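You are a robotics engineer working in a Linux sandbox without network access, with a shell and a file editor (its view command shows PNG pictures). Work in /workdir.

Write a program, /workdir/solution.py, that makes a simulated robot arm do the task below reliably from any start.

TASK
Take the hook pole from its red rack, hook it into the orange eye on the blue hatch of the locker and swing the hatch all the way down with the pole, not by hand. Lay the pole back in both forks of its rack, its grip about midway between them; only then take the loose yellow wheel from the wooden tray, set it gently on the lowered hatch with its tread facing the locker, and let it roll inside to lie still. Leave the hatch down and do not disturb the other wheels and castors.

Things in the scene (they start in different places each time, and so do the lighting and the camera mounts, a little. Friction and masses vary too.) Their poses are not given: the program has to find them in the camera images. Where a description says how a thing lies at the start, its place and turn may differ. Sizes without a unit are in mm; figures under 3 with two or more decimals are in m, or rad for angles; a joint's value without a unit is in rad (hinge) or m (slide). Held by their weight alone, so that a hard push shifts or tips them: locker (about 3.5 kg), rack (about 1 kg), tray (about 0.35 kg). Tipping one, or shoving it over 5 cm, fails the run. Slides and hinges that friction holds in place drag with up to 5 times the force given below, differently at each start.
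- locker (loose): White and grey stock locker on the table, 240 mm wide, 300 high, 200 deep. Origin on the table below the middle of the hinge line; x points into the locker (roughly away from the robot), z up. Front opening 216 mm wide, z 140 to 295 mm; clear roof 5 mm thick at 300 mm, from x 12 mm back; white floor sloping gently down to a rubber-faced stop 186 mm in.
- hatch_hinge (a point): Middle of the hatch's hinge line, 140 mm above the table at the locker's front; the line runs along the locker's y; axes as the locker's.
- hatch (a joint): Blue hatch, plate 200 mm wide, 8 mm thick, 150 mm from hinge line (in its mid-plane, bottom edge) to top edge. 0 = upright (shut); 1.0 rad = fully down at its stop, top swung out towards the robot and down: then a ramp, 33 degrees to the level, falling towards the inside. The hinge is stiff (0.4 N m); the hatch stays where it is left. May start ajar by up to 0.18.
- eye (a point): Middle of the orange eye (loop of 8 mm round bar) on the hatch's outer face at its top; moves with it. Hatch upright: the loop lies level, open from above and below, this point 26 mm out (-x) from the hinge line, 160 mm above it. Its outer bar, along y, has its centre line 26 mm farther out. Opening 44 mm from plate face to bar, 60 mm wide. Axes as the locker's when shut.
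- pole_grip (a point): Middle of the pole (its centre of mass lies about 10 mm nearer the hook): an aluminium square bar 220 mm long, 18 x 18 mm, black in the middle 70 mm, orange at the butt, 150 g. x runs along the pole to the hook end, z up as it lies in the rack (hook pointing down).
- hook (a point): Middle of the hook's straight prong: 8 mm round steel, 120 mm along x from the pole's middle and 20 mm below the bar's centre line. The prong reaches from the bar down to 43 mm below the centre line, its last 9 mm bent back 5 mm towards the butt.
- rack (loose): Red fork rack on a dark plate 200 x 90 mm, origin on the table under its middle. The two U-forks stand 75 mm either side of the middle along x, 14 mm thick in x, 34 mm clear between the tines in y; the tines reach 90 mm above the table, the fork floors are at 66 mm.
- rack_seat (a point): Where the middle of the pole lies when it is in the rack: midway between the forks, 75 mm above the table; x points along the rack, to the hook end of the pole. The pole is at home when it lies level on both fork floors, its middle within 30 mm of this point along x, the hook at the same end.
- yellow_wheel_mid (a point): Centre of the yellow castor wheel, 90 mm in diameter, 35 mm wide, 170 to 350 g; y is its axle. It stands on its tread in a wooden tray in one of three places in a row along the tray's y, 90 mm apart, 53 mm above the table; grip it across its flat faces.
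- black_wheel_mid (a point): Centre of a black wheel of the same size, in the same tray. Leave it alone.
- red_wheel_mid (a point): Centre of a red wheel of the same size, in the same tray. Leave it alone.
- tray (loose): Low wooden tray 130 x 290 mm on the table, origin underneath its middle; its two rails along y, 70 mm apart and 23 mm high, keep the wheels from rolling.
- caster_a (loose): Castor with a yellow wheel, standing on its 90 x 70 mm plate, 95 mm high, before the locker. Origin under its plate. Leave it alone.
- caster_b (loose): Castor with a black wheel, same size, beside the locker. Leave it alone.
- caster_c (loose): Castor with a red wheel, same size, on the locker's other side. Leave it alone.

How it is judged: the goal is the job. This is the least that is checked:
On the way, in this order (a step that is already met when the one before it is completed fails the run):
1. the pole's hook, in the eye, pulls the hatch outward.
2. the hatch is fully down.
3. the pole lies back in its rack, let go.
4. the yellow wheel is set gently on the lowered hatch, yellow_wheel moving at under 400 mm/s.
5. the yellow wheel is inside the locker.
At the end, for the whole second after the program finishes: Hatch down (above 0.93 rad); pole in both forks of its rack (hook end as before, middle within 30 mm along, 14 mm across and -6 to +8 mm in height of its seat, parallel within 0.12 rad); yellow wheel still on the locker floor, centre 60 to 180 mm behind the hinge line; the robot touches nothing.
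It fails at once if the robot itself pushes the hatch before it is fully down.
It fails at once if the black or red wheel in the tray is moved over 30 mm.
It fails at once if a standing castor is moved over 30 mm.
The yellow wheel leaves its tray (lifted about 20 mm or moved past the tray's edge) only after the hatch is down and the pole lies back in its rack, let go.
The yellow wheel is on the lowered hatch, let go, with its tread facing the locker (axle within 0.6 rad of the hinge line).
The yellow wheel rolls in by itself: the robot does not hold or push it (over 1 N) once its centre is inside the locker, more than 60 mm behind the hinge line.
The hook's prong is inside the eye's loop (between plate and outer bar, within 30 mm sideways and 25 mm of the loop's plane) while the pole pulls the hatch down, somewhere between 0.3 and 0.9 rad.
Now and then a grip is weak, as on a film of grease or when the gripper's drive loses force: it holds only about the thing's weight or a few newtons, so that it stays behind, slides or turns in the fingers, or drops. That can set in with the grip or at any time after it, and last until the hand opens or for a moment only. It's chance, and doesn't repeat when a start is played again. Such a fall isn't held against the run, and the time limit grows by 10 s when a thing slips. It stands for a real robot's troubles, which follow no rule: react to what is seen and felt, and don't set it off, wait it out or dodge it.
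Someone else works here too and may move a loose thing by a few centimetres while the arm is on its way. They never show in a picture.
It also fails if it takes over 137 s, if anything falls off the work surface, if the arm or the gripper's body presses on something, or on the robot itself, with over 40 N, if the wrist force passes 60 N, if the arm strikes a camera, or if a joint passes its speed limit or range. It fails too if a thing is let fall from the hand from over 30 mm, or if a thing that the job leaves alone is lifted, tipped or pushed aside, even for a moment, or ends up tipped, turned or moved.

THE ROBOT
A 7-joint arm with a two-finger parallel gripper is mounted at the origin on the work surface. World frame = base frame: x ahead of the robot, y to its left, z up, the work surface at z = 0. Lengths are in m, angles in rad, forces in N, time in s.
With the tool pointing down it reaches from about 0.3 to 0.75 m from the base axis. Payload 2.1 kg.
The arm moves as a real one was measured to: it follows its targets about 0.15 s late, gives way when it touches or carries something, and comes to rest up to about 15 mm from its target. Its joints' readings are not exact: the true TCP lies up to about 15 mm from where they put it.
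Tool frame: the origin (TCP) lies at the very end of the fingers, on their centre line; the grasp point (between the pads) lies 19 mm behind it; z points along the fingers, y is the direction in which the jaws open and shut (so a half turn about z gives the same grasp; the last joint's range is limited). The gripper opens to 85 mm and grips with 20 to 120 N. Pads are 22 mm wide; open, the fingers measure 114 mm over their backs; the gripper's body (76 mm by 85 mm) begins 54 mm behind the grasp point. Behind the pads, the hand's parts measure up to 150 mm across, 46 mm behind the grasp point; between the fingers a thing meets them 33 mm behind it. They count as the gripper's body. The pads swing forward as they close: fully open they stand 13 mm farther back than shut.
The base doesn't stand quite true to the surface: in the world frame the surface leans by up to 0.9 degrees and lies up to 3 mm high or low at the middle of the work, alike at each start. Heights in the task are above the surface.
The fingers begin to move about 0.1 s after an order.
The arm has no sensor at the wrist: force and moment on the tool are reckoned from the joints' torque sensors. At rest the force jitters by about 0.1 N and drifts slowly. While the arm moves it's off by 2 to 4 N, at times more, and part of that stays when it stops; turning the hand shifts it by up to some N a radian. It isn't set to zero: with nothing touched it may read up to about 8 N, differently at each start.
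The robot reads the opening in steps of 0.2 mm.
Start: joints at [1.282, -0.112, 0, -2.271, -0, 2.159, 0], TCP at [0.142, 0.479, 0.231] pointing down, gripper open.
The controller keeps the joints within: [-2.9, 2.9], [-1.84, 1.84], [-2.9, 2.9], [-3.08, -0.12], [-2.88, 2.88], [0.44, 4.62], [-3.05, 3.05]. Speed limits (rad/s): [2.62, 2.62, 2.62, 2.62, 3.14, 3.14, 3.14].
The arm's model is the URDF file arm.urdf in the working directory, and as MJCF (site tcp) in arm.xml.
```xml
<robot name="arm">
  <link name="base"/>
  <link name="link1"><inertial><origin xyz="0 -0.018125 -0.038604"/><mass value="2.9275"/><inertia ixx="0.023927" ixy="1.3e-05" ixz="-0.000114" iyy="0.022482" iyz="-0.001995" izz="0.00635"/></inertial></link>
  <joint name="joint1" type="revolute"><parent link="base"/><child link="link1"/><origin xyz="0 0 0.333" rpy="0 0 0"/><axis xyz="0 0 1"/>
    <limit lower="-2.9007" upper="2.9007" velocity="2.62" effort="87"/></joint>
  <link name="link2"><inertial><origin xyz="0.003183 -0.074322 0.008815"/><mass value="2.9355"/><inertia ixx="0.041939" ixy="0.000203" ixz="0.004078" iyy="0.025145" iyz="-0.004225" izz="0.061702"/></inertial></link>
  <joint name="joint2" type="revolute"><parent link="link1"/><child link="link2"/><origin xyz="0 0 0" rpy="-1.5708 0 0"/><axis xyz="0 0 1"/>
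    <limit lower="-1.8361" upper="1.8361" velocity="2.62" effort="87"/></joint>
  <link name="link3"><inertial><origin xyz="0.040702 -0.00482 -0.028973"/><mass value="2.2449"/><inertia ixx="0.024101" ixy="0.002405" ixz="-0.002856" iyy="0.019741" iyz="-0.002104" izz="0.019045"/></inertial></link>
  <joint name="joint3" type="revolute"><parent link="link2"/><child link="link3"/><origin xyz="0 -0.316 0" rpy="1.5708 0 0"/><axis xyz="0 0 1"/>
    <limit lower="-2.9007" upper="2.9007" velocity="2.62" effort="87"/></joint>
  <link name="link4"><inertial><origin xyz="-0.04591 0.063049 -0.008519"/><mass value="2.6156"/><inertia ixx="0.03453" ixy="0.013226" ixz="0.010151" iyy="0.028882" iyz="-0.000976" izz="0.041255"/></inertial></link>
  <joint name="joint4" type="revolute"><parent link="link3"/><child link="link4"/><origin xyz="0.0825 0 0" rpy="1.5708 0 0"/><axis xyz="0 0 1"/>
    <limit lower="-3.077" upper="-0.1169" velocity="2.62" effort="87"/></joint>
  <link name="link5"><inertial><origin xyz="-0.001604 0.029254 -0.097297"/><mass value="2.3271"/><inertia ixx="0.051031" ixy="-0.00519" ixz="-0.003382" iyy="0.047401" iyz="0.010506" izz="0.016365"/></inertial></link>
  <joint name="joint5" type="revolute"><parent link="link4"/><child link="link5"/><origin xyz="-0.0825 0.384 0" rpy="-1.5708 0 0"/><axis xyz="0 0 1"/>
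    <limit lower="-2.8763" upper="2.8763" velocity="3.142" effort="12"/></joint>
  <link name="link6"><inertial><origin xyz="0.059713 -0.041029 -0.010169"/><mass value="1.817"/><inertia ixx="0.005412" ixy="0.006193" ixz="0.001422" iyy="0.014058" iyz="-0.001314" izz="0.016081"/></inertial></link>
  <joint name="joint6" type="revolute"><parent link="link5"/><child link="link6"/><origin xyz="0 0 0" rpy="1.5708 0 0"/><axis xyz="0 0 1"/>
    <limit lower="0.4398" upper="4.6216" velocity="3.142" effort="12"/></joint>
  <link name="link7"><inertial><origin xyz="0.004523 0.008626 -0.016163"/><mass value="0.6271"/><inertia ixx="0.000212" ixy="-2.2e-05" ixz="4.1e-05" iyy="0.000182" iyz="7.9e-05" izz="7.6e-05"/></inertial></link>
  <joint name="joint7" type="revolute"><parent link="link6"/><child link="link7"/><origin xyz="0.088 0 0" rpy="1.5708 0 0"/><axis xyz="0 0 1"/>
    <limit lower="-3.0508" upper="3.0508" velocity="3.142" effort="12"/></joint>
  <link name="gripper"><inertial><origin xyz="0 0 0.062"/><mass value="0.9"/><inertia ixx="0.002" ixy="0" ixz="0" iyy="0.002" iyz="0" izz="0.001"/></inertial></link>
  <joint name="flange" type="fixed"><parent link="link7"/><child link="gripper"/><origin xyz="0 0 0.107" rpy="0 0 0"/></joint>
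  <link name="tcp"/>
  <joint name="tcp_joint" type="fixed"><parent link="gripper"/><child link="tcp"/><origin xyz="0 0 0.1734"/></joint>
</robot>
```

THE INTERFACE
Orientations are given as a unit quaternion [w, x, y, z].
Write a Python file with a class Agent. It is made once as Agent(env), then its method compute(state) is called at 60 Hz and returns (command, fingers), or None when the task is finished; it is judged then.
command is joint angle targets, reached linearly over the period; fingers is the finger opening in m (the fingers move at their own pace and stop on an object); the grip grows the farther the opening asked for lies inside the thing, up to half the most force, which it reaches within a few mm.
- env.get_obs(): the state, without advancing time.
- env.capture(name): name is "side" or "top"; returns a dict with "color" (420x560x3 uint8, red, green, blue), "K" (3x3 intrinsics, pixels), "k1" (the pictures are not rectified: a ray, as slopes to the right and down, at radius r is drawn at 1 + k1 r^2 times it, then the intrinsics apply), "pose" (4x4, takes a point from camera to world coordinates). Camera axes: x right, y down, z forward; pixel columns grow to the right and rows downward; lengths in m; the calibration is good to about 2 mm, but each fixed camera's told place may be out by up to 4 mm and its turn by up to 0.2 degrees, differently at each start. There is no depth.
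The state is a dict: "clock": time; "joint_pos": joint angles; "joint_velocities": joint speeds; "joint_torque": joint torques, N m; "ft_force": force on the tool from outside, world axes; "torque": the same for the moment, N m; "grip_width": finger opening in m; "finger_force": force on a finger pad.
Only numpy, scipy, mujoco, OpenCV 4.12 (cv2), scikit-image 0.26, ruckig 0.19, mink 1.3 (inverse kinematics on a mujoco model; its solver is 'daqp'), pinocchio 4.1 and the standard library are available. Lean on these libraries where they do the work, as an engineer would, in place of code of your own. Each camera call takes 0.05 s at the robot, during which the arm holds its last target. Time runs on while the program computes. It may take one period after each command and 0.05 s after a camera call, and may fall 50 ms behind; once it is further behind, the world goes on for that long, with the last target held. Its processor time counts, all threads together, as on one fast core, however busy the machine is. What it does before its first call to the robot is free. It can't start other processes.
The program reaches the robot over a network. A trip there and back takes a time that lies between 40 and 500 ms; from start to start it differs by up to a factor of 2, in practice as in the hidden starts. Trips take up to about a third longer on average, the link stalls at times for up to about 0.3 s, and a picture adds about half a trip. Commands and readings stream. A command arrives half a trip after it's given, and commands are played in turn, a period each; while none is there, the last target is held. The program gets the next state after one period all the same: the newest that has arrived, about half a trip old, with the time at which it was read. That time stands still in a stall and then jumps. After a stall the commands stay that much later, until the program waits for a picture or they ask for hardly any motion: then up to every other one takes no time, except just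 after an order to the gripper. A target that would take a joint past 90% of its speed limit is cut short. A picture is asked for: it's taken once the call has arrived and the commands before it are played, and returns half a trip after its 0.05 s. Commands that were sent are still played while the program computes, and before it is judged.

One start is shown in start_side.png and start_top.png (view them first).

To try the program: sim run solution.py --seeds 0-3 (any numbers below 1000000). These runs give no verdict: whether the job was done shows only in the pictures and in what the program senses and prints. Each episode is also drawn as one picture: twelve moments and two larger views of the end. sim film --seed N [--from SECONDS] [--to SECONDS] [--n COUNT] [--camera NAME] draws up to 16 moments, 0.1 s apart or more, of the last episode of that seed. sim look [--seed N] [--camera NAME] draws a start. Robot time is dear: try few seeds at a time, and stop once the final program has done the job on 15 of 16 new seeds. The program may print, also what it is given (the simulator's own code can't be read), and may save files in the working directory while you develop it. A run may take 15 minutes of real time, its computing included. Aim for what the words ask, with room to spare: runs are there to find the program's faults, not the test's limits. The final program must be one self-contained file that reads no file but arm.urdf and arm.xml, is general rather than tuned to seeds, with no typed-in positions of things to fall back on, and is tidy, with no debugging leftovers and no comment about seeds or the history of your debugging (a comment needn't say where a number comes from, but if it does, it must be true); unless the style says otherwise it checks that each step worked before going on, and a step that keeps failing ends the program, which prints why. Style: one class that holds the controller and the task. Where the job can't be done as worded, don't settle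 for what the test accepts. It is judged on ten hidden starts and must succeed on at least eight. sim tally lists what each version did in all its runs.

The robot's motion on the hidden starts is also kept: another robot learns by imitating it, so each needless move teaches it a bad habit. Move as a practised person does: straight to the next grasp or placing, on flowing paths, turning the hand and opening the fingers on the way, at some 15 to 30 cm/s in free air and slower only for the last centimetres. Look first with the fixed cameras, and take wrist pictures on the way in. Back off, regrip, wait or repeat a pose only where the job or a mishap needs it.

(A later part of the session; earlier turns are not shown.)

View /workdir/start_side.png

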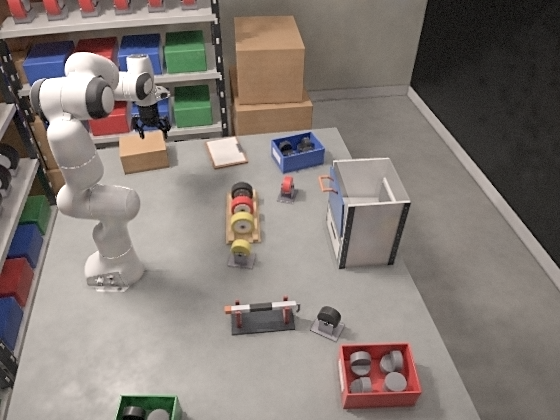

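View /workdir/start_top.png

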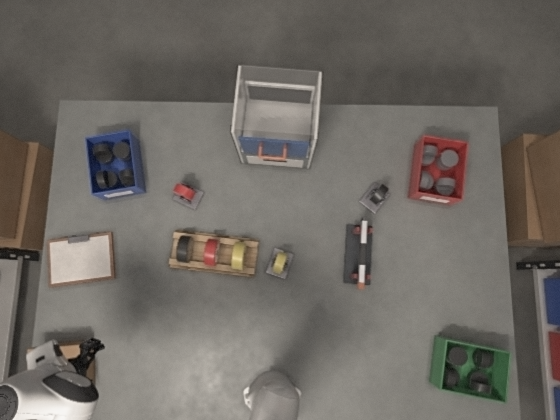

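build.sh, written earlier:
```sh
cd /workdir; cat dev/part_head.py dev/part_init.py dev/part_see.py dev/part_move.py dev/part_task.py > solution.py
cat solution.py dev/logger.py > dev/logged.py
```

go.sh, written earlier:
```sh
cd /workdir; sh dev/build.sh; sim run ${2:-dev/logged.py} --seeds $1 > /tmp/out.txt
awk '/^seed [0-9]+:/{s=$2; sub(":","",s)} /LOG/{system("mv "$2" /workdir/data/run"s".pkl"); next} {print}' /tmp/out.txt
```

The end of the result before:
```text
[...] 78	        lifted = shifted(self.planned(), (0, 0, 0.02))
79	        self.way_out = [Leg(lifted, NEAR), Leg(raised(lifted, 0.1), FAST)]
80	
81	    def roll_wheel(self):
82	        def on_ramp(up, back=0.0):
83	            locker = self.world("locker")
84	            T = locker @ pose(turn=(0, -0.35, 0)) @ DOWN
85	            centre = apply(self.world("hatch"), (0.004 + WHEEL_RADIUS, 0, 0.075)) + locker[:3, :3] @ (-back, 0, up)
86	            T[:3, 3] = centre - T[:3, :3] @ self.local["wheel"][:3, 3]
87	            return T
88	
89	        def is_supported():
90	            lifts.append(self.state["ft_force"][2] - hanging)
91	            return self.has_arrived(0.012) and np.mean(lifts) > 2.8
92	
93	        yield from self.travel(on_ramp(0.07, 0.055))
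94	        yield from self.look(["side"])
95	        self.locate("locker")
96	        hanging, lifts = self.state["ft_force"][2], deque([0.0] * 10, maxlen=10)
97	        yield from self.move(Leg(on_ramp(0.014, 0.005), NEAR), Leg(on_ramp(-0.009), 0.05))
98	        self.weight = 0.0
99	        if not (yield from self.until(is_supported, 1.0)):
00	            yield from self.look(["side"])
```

```bash
cd /workdir && sh dev/build.sh; wc -l solution.py; cat dev/part_head.py dev/part_init.py
```

```bash
cd /workdir && cat dev/part_see.py
```

```bash
cd /workdir && cat dev/part_move.py
```

```bash
cd /workdir && cat dev/part_task.py; cat dev/go.sh
```

```text
1151 solution.py
"""Open the locker's hatch with the hook pole, rack the pole, and roll the yellow wheel in.

Seeing: the things and the robot's hand are modelled as coloured convex parts. Their outlines are
fitted to both fixed cameras in one Kalman filter, which also estimates the cameras' mounting errors
and the joints' reading errors, so that the hand and the things are known in the same frame.

Moving: smoothed Cartesian paths, followed by inverse kinematics. The arm is a soft spring with joint
friction, so each joint target is led by the stretch that friction, inertia and the load will take up.
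"""
import itertools
from collections import Counter, deque, namedtuple

import cv2
import mink
import mujoco
import numpy as np
from scipy.spatial import ConvexHull
from scipy.spatial.distance import cdist
from scipy.spatial.transform import Rotation

DT = 1 / 60
CAMERAS = ("top", "side")

# The arm's spring, damper and friction, matched to its logged motion.
JOINT_STIFFNESS = np.diag([40.0, 30, 50, 25, 35, 25, 10])
JOINT_DAMPING = np.diag([4.0, 6, 5, 5, 3, 2, 1])
FLANGE_STIFFNESS = np.diag([400.0] * 3 + [15] * 3)
FLANGE_DAMPING = np.diag([37.0] * 3 + [2] * 3)
FRICTION = np.array([0.80, 0.85, 0.75, 0.52, 0.60, 0.85, 0.36])
TORQUE_BIAS = np.array([-0.12, -0.70, 0.0, 0.45, 0.0, 0.03, 0.0])
TOOL_LENGTH = 0.1734

# How the work surface lies in the base frame (the same at each start), measured with the cameras.
SURFACE_HEIGHT, SURFACE_LEAN = 0.0066, (0.0090, 0.0074, 0.0)

HINGE_HEIGHT = 0.140
HATCH_STOP, HATCH_DOWN = 1.0, 0.945
EYE_BAR = np.array([-0.052, 0, 0.160])    # the eye's outer bar, in the hatch's frame
CROOK = np.array([0.112, 0, -0.013])      # where that bar nests between pole and prong, in the pole's frame
SEAT_HEIGHT = 0.075
WHEEL_RADIUS, WHEEL_WIDTH, WHEEL_HEIGHT = 0.045, 0.035, 0.053
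SLOTS = (-0.09, 0.0, 0.09)
CLUTTER_HEIGHT = 0.10                     # rack, wheels and castors all stay below this
WIDTH = {"pole": 0.018, "wheel": WHEEL_WIDTH}
WEIGHT = {"pole": 1.5, "wheel": 2.5}

FAST, NEAR, SLOW = 0.26, 0.13, 0.04       # m/s in free air, close to things, and for the last centimetre
TURN_RATE, JOINT_RATE = 0.9, 2.0          # rad/s
CLEARANCE = 0.035
WRIST_BACK, WRIST_REACH = 0.28, 0.305     # the wrist behind the TCP, and how near the base axis it can come
INNER_REACH = 0.38                        # paths bend round the base at this radius
DOWN = np.diag([1.0, -1, -1, 1])          # the tool pointing down, its x along a thing's x
MOST_LEAN = 0.35                          # leaning back farther would line up the wrist's axes
PAD = 0.019                               # from the fingers' ends back to the grasp point
POLE_HOLD = 0.010                         # the pole is gripped at its centre of mass
WHEEL_HOLD = 0.023                        # the wheel above its centre, which keeps its tread off the palm
OPENING = 0.075                           # leaves as much room inside the fingers as beside them in the tray
FIRM = 40.0                               # finger force, N, below which a grip is weak
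TRIES = 4

# Mix of red, green and blue in which a part of each colour stands out from what lies around it.
CONTRAST = {"red": (1, -1, 0), "orange": (1, 0, -1), "wood": (1, 0, -1), "yellow": (-0.6, 2, -1.4),
            "blue": (-1, 0, 1), "dark": (-0.2, -0.25, -0.15), "white": (0.2, 0.25, 0.15)}
# Direction (degrees) and tolerance of each hue in the plane of log(red/green) and log(green/blue).
HUES = {"red": (0, 14), "orange": (24, 16), "wood": (48, 18), "yellow": (80, 20), "blue": (-122, 30)}

# The least share of a thing's outline that must be found for it to count as seen.
SEEN = {"locker": 0.45, "rack": 0.2, "pole": 0.4, "tray": 0.2}

FRAMES = CAMERAS + ("locker", "hatch", "rack", "pole", "tray", "wheel", "red wheel", "black wheel")
STATE = {name: slice(6 * i, 6 * i + 6) for i, name in enumerate(FRAMES)}
STATE["hand"] = slice(6 * len(FRAMES), 6 * len(FRAMES) + 7)
STATE_SIZE = STATE["hand"].stop

Part = namedtuple("Part", "frame colour corners planes")
Picture = namedtuple("Picture", "K k1 rgb contrast likeness")
Outline = namedtuple("Outline", "camera frame colour points normals")
Source = namedtuple("Source", "parent local grasp")
Leg = namedtuple("Leg", "pose speed push", defaults=[np.zeros(6)])


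class Mishap(Exception):
    """A step did not work; the message says why."""


def pose(xyz=(0, 0, 0), turn=(0, 0, 0)):
    T = np.eye(4)
    T[:3, :3] = cv2.Rodrigues(np.array(turn, float))[0]
    T[:3, 3] = xyz
    return T


def apply(T, points):
    return np.asarray(points) @ T[:3, :3].T + T[:3, 3]


def between(A, B):
    """Pose B as seen from pose A."""
    return np.linalg.solve(A, B)


def turn_of(T):
    return Rotation.from_matrix(T[:3, :3]).as_rotvec()


def yaw_of(T):
    return np.arctan2(T[1, 0], T[0, 0])


def shifted(T, xyz):
    return pose(xyz) @ T


def backed(T, distance):
    """A tool pose drawn back along its fingers."""
    return T @ pose((0, 0, -distance))


def raised(T, height):
    """A tool pose drawn back along its fingers until it is higher by some height."""
    return backed(T, height / max(-T[2, 2], 0.7))


def grid(*axes):
    return np.stack(np.meshgrid(*axes, indexing="ij"), -1).reshape(-1, len(axes))


def span(reach, step):
    return np.arange(-round(reach / step), round(reach / step) + 1) * step


def slides(reach, step, turn, turn_step):
    """A grid of moves over a level surface, as rows of shift and turn."""
    return grid(span(reach, step), span(reach, step), [0], [0], [0], span(turn, turn_step))


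def tilts(reach, step):
    return grid([0], [0], [0], [0], span(reach, step), [0])


def box(x, y, z):
    return np.array(list(itertools.product(x, y, z)), float)


def rod(a, b, radius, sides=8):
    a, b = np.array(a, float), np.array(b, float)
    across = np.linalg.svd((b - a)[None])[2][1:]
    angles = np.arange(sides) * 2 * np.pi / sides
    ring = radius * np.c_[np.cos(angles), np.sin(angles)] @ across
    return np.r_[a + ring, b + ring]


def part(frame, colour, corners):
    """A convex part; one without a colour only hides what lies behind it."""
    return Part(frame, colour, corners, np.unique(ConvexHull(corners).equations.round(6), axis=0))


def sample(image, pixels):
    flat = np.asarray(pixels, np.float32).reshape(len(pixels), -1, 2)
    return cv2.remap(image, flat, None, cv2.INTER_LINEAR).reshape(pixels.shape[:-1])


def thing_parts():
    eye_bar = 0.0065    # the cameras blur colour, so the eye looks thicker than it is
    parts = [
        part("locker", None, box((0, 0.2), (-0.108, 0.108), (0, 0.13))),
        part("hatch", "blue", box((-0.004, 0.004), (-0.1, 0.1), (0, 0.15))),
        part("hatch", "orange", rod((-0.052, -0.036, 0.16), (-0.052, 0.036, 0.16), eye_bar)),
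        part("rack", "dark", box((-0.1, 0.1), (-0.045, 0.045), (0, 0.008))),
        part("pole", "orange", box((-0.111, -0.09), (-0.0095, 0.0095), (-0.0095, 0.0095))),
        part("pole", "dark", box((-0.035, 0.035), (-0.0095, 0.0095), (-0.0095, 0.0095))),
        part("hook", "dark", rod((0.12, 0, -0.004), (0.119, 0, -0.04), 0.004)),
        part("tray", "wood", box((-0.065, 0.065), (-0.145, 0.145), (0, 0.008))),
    ]
    for length in ((-0.09, -0.035), (0.035, 0.11)):    # of the bare metal, only the top is reliably bright
        parts += [part("pole", "white", box(length, (-0.009, 0.009), (0.008, 0.009))),
                  part("pole", None, box(length, (-0.009, 0.009), (-0.009, 0.008)))]
    for s in (-1, 1):
        parts += [
            part("locker", None, box((0, 0.2), (s * 0.110, s * 0.12), (0, 0.298))),
            part("locker", "white", box((0, 0.2), (s * 0.110, s * 0.12), (0.298, 0.3))),
            part("locker", "dark", box((0.1 + s * 0.1, 0.1 + s * 0.078), (-0.122, -0.12), (0, 0.298))),
            part("hatch", "orange", rod((-0.052, s * 0.034, 0.16), (-0.026, s * 0.034, 0.16), eye_bar)),
            part("hatch", "orange", rod((-0.026, s * 0.034, 0.16), (-0.009, s * 0.034, 0.145), eye_bar)),
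            part("tray", "wood", box((s * 0.035, s * 0.058), (-0.145, 0.145), (0.008, 0.023))),
            part("rack", "red", box((s * 0.068, s * 0.082), (-0.017, 0.017), (0.008, 0.066))),
        ]
        parts += [part("rack", "red", box((s * 0.068, s * 0.082), (t * 0.017, t * 0.027), (0.008, 0.09)))
                  for t in (-1, 1)]
    tyre = rod((0, -WHEEL_WIDTH / 2, 0), (0, WHEEL_WIDTH / 2, 0), WHEEL_RADIUS, 24)
    return parts + [part("wheel", "yellow", tyre), part("red wheel", "red", tyre), part("black wheel", "dark", tyre)]


def hand_parts(opening, last_joint):
    """The gripper and the wrist above it, with its dark round cap, in the tool frame."""
    flange = -TOOL_LENGTH
    tip = np.sqrt(0.057 ** 2 - (opening / 2 - 0.005) ** 2) - 0.058
    cap = pose(turn=(0, 0, -last_joint)) @ pose((0.002, 0, flange - 0.175), (0, -0.21, 0))
    body = np.r_[rod((0, 0, flange), (0, 0, flange + 0.042), 0.036, 16),
                 box((-0.013, 0.013), (-0.03, 0.03), (flange + 0.07,))]
    parts = [
        part("hand", "dark", apply(cap, rod((0, 0, -0.002), (0, 0, 0), 0.0335, 24))),
        part("hand", "dark", body),
        part("hand", None, rod((0, 0, flange - 0.16), (0, 0, flange), 0.043, 12)),
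        part("hand", None, rod((0.02, 0.02, flange - 0.03), (0.065, 0.065, flange - 0.03), 0.032)),
    ]
    for s in (-1, 1):
        pad = s * opening / 2
        linkage = np.r_[box((-0.017, 0.017), (s * 0.008, s * 0.04), (flange + 0.066,)),
                        box((-0.01, 0.01), (s * (0.044 + 0.33 * opening),), (flange + 0.095 - 0.45 * opening,)),
                        box((-0.011, 0.011), (pad + s * 0.014, pad + s * 0.029), (tip - 0.043,))]
        finger = box((-0.0095, 0.0095), (pad, pad + s * 0.008), (tip - 0.04, tip))
        parts += [part("hand", "dark", linkage), part("hand", "dark", finger)]
    return parts


def bulk(opening, held=None, in_hand=None):
    """Balls, rows of centre and radius, that cover the hand and what it holds, in the tool frame."""
    balls = [(0, 0, z, 0.047) for z in np.arange(-0.33, -0.1, 0.044)] + [(0.05, 0.05, -0.2, 0.04)]
    balls += [(0, s * (opening / 2 + out), z, radius)
              for s in (-1, 1) for out, z, radius in ((0.004, -0.015, 0.016), (0.014, -0.06, 0.025))]
    if held == "pole":
        balls += [(*apply(in_hand, (x, 0, 0)), 0.013) for x in np.linspace(-0.1, 0.115, 9)]
        balls += [(*apply(in_hand, (0.118, 0, -0.036)), 0.008)]
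    if held == "wheel":
        balls += [(*in_hand[:3, 3], 0.047)]
    return np.array(balls)


def gaps(obstacle, centres, radii):
    """The least distance to a box for each row of balls."""
    to_box, low, high = obstacle
    points = apply(to_box, centres)
    return (np.linalg.norm(points - np.clip(points, low, high), axis=2) - radii).min(1)


class Agent:
    def __init__(self, env):
        cv2.setNumThreads(1)
        self.env = env
        self.model = mujoco.MjModel.from_xml_path("arm.xml")
        self.data = mujoco.MjData(self.model)
        self.ik = mink.Configuration(self.model)
        self.tool_task = mink.FrameTask("tcp", "site", position_cost=1.0, orientation_cost=0.5)
        self.posture_task = mink.PostureTask(self.model, cost=[0, 0, 0.02, 0, 0.02, 0, 0], gain=0.02)
        self.posture_task.set_target(np.zeros(7))
        self.limits = [mink.ConfigurationLimit(self.model, min_distance_from_limits=0.07),
                       mink.VelocityLimit(self.model, {f"joint{i}": 1.7 for i in range(1, 8)})]

        self.thing_parts, self.robot_parts = thing_parts(), []
        self.pictures, self.first_pictures = {}, {}
        self.other_yellow = np.zeros((0, 3))
        self.parent = {"surface": "world"}
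        self.local = {"surface": pose((0, 0, SURFACE_HEIGHT), SURFACE_LEAN)}
        self.joint_error = np.zeros(7)
        self.cov = np.zeros((STATE_SIZE, STATE_SIZE))
        self.loosen("hand", [0.008] * 7)

        self.state = env.get_obs()
        self.q = np.array(self.state["joint_pos"])     # where the joints should read
        self.last_q, self.targets = self.q.copy(), self.q.copy()
        self.speed, self.stuck = np.zeros(7), np.zeros(7)
        self.fingers = self.state["grip_width"]
        self.weight, self.push, self.load = 0.0, np.zeros(6), np.zeros(6)
        self.start = self.planned()

        self.way_out = []                              # legs that take the hand clear of where it is
        self.held = self.lost = self.source = None
        self.lifting = self.must_put_back = self.hooked = self.needs_regrip = False
        self.surveyed = self.wheel_released = self.done = False
        self.pulls = 0
        self.script = self.run()

    def compute(self, state):
        self.state = state
        try:
            next(self.script)
        except StopIteration:
            return None
        return self.joint_targets(), self.fingers
```

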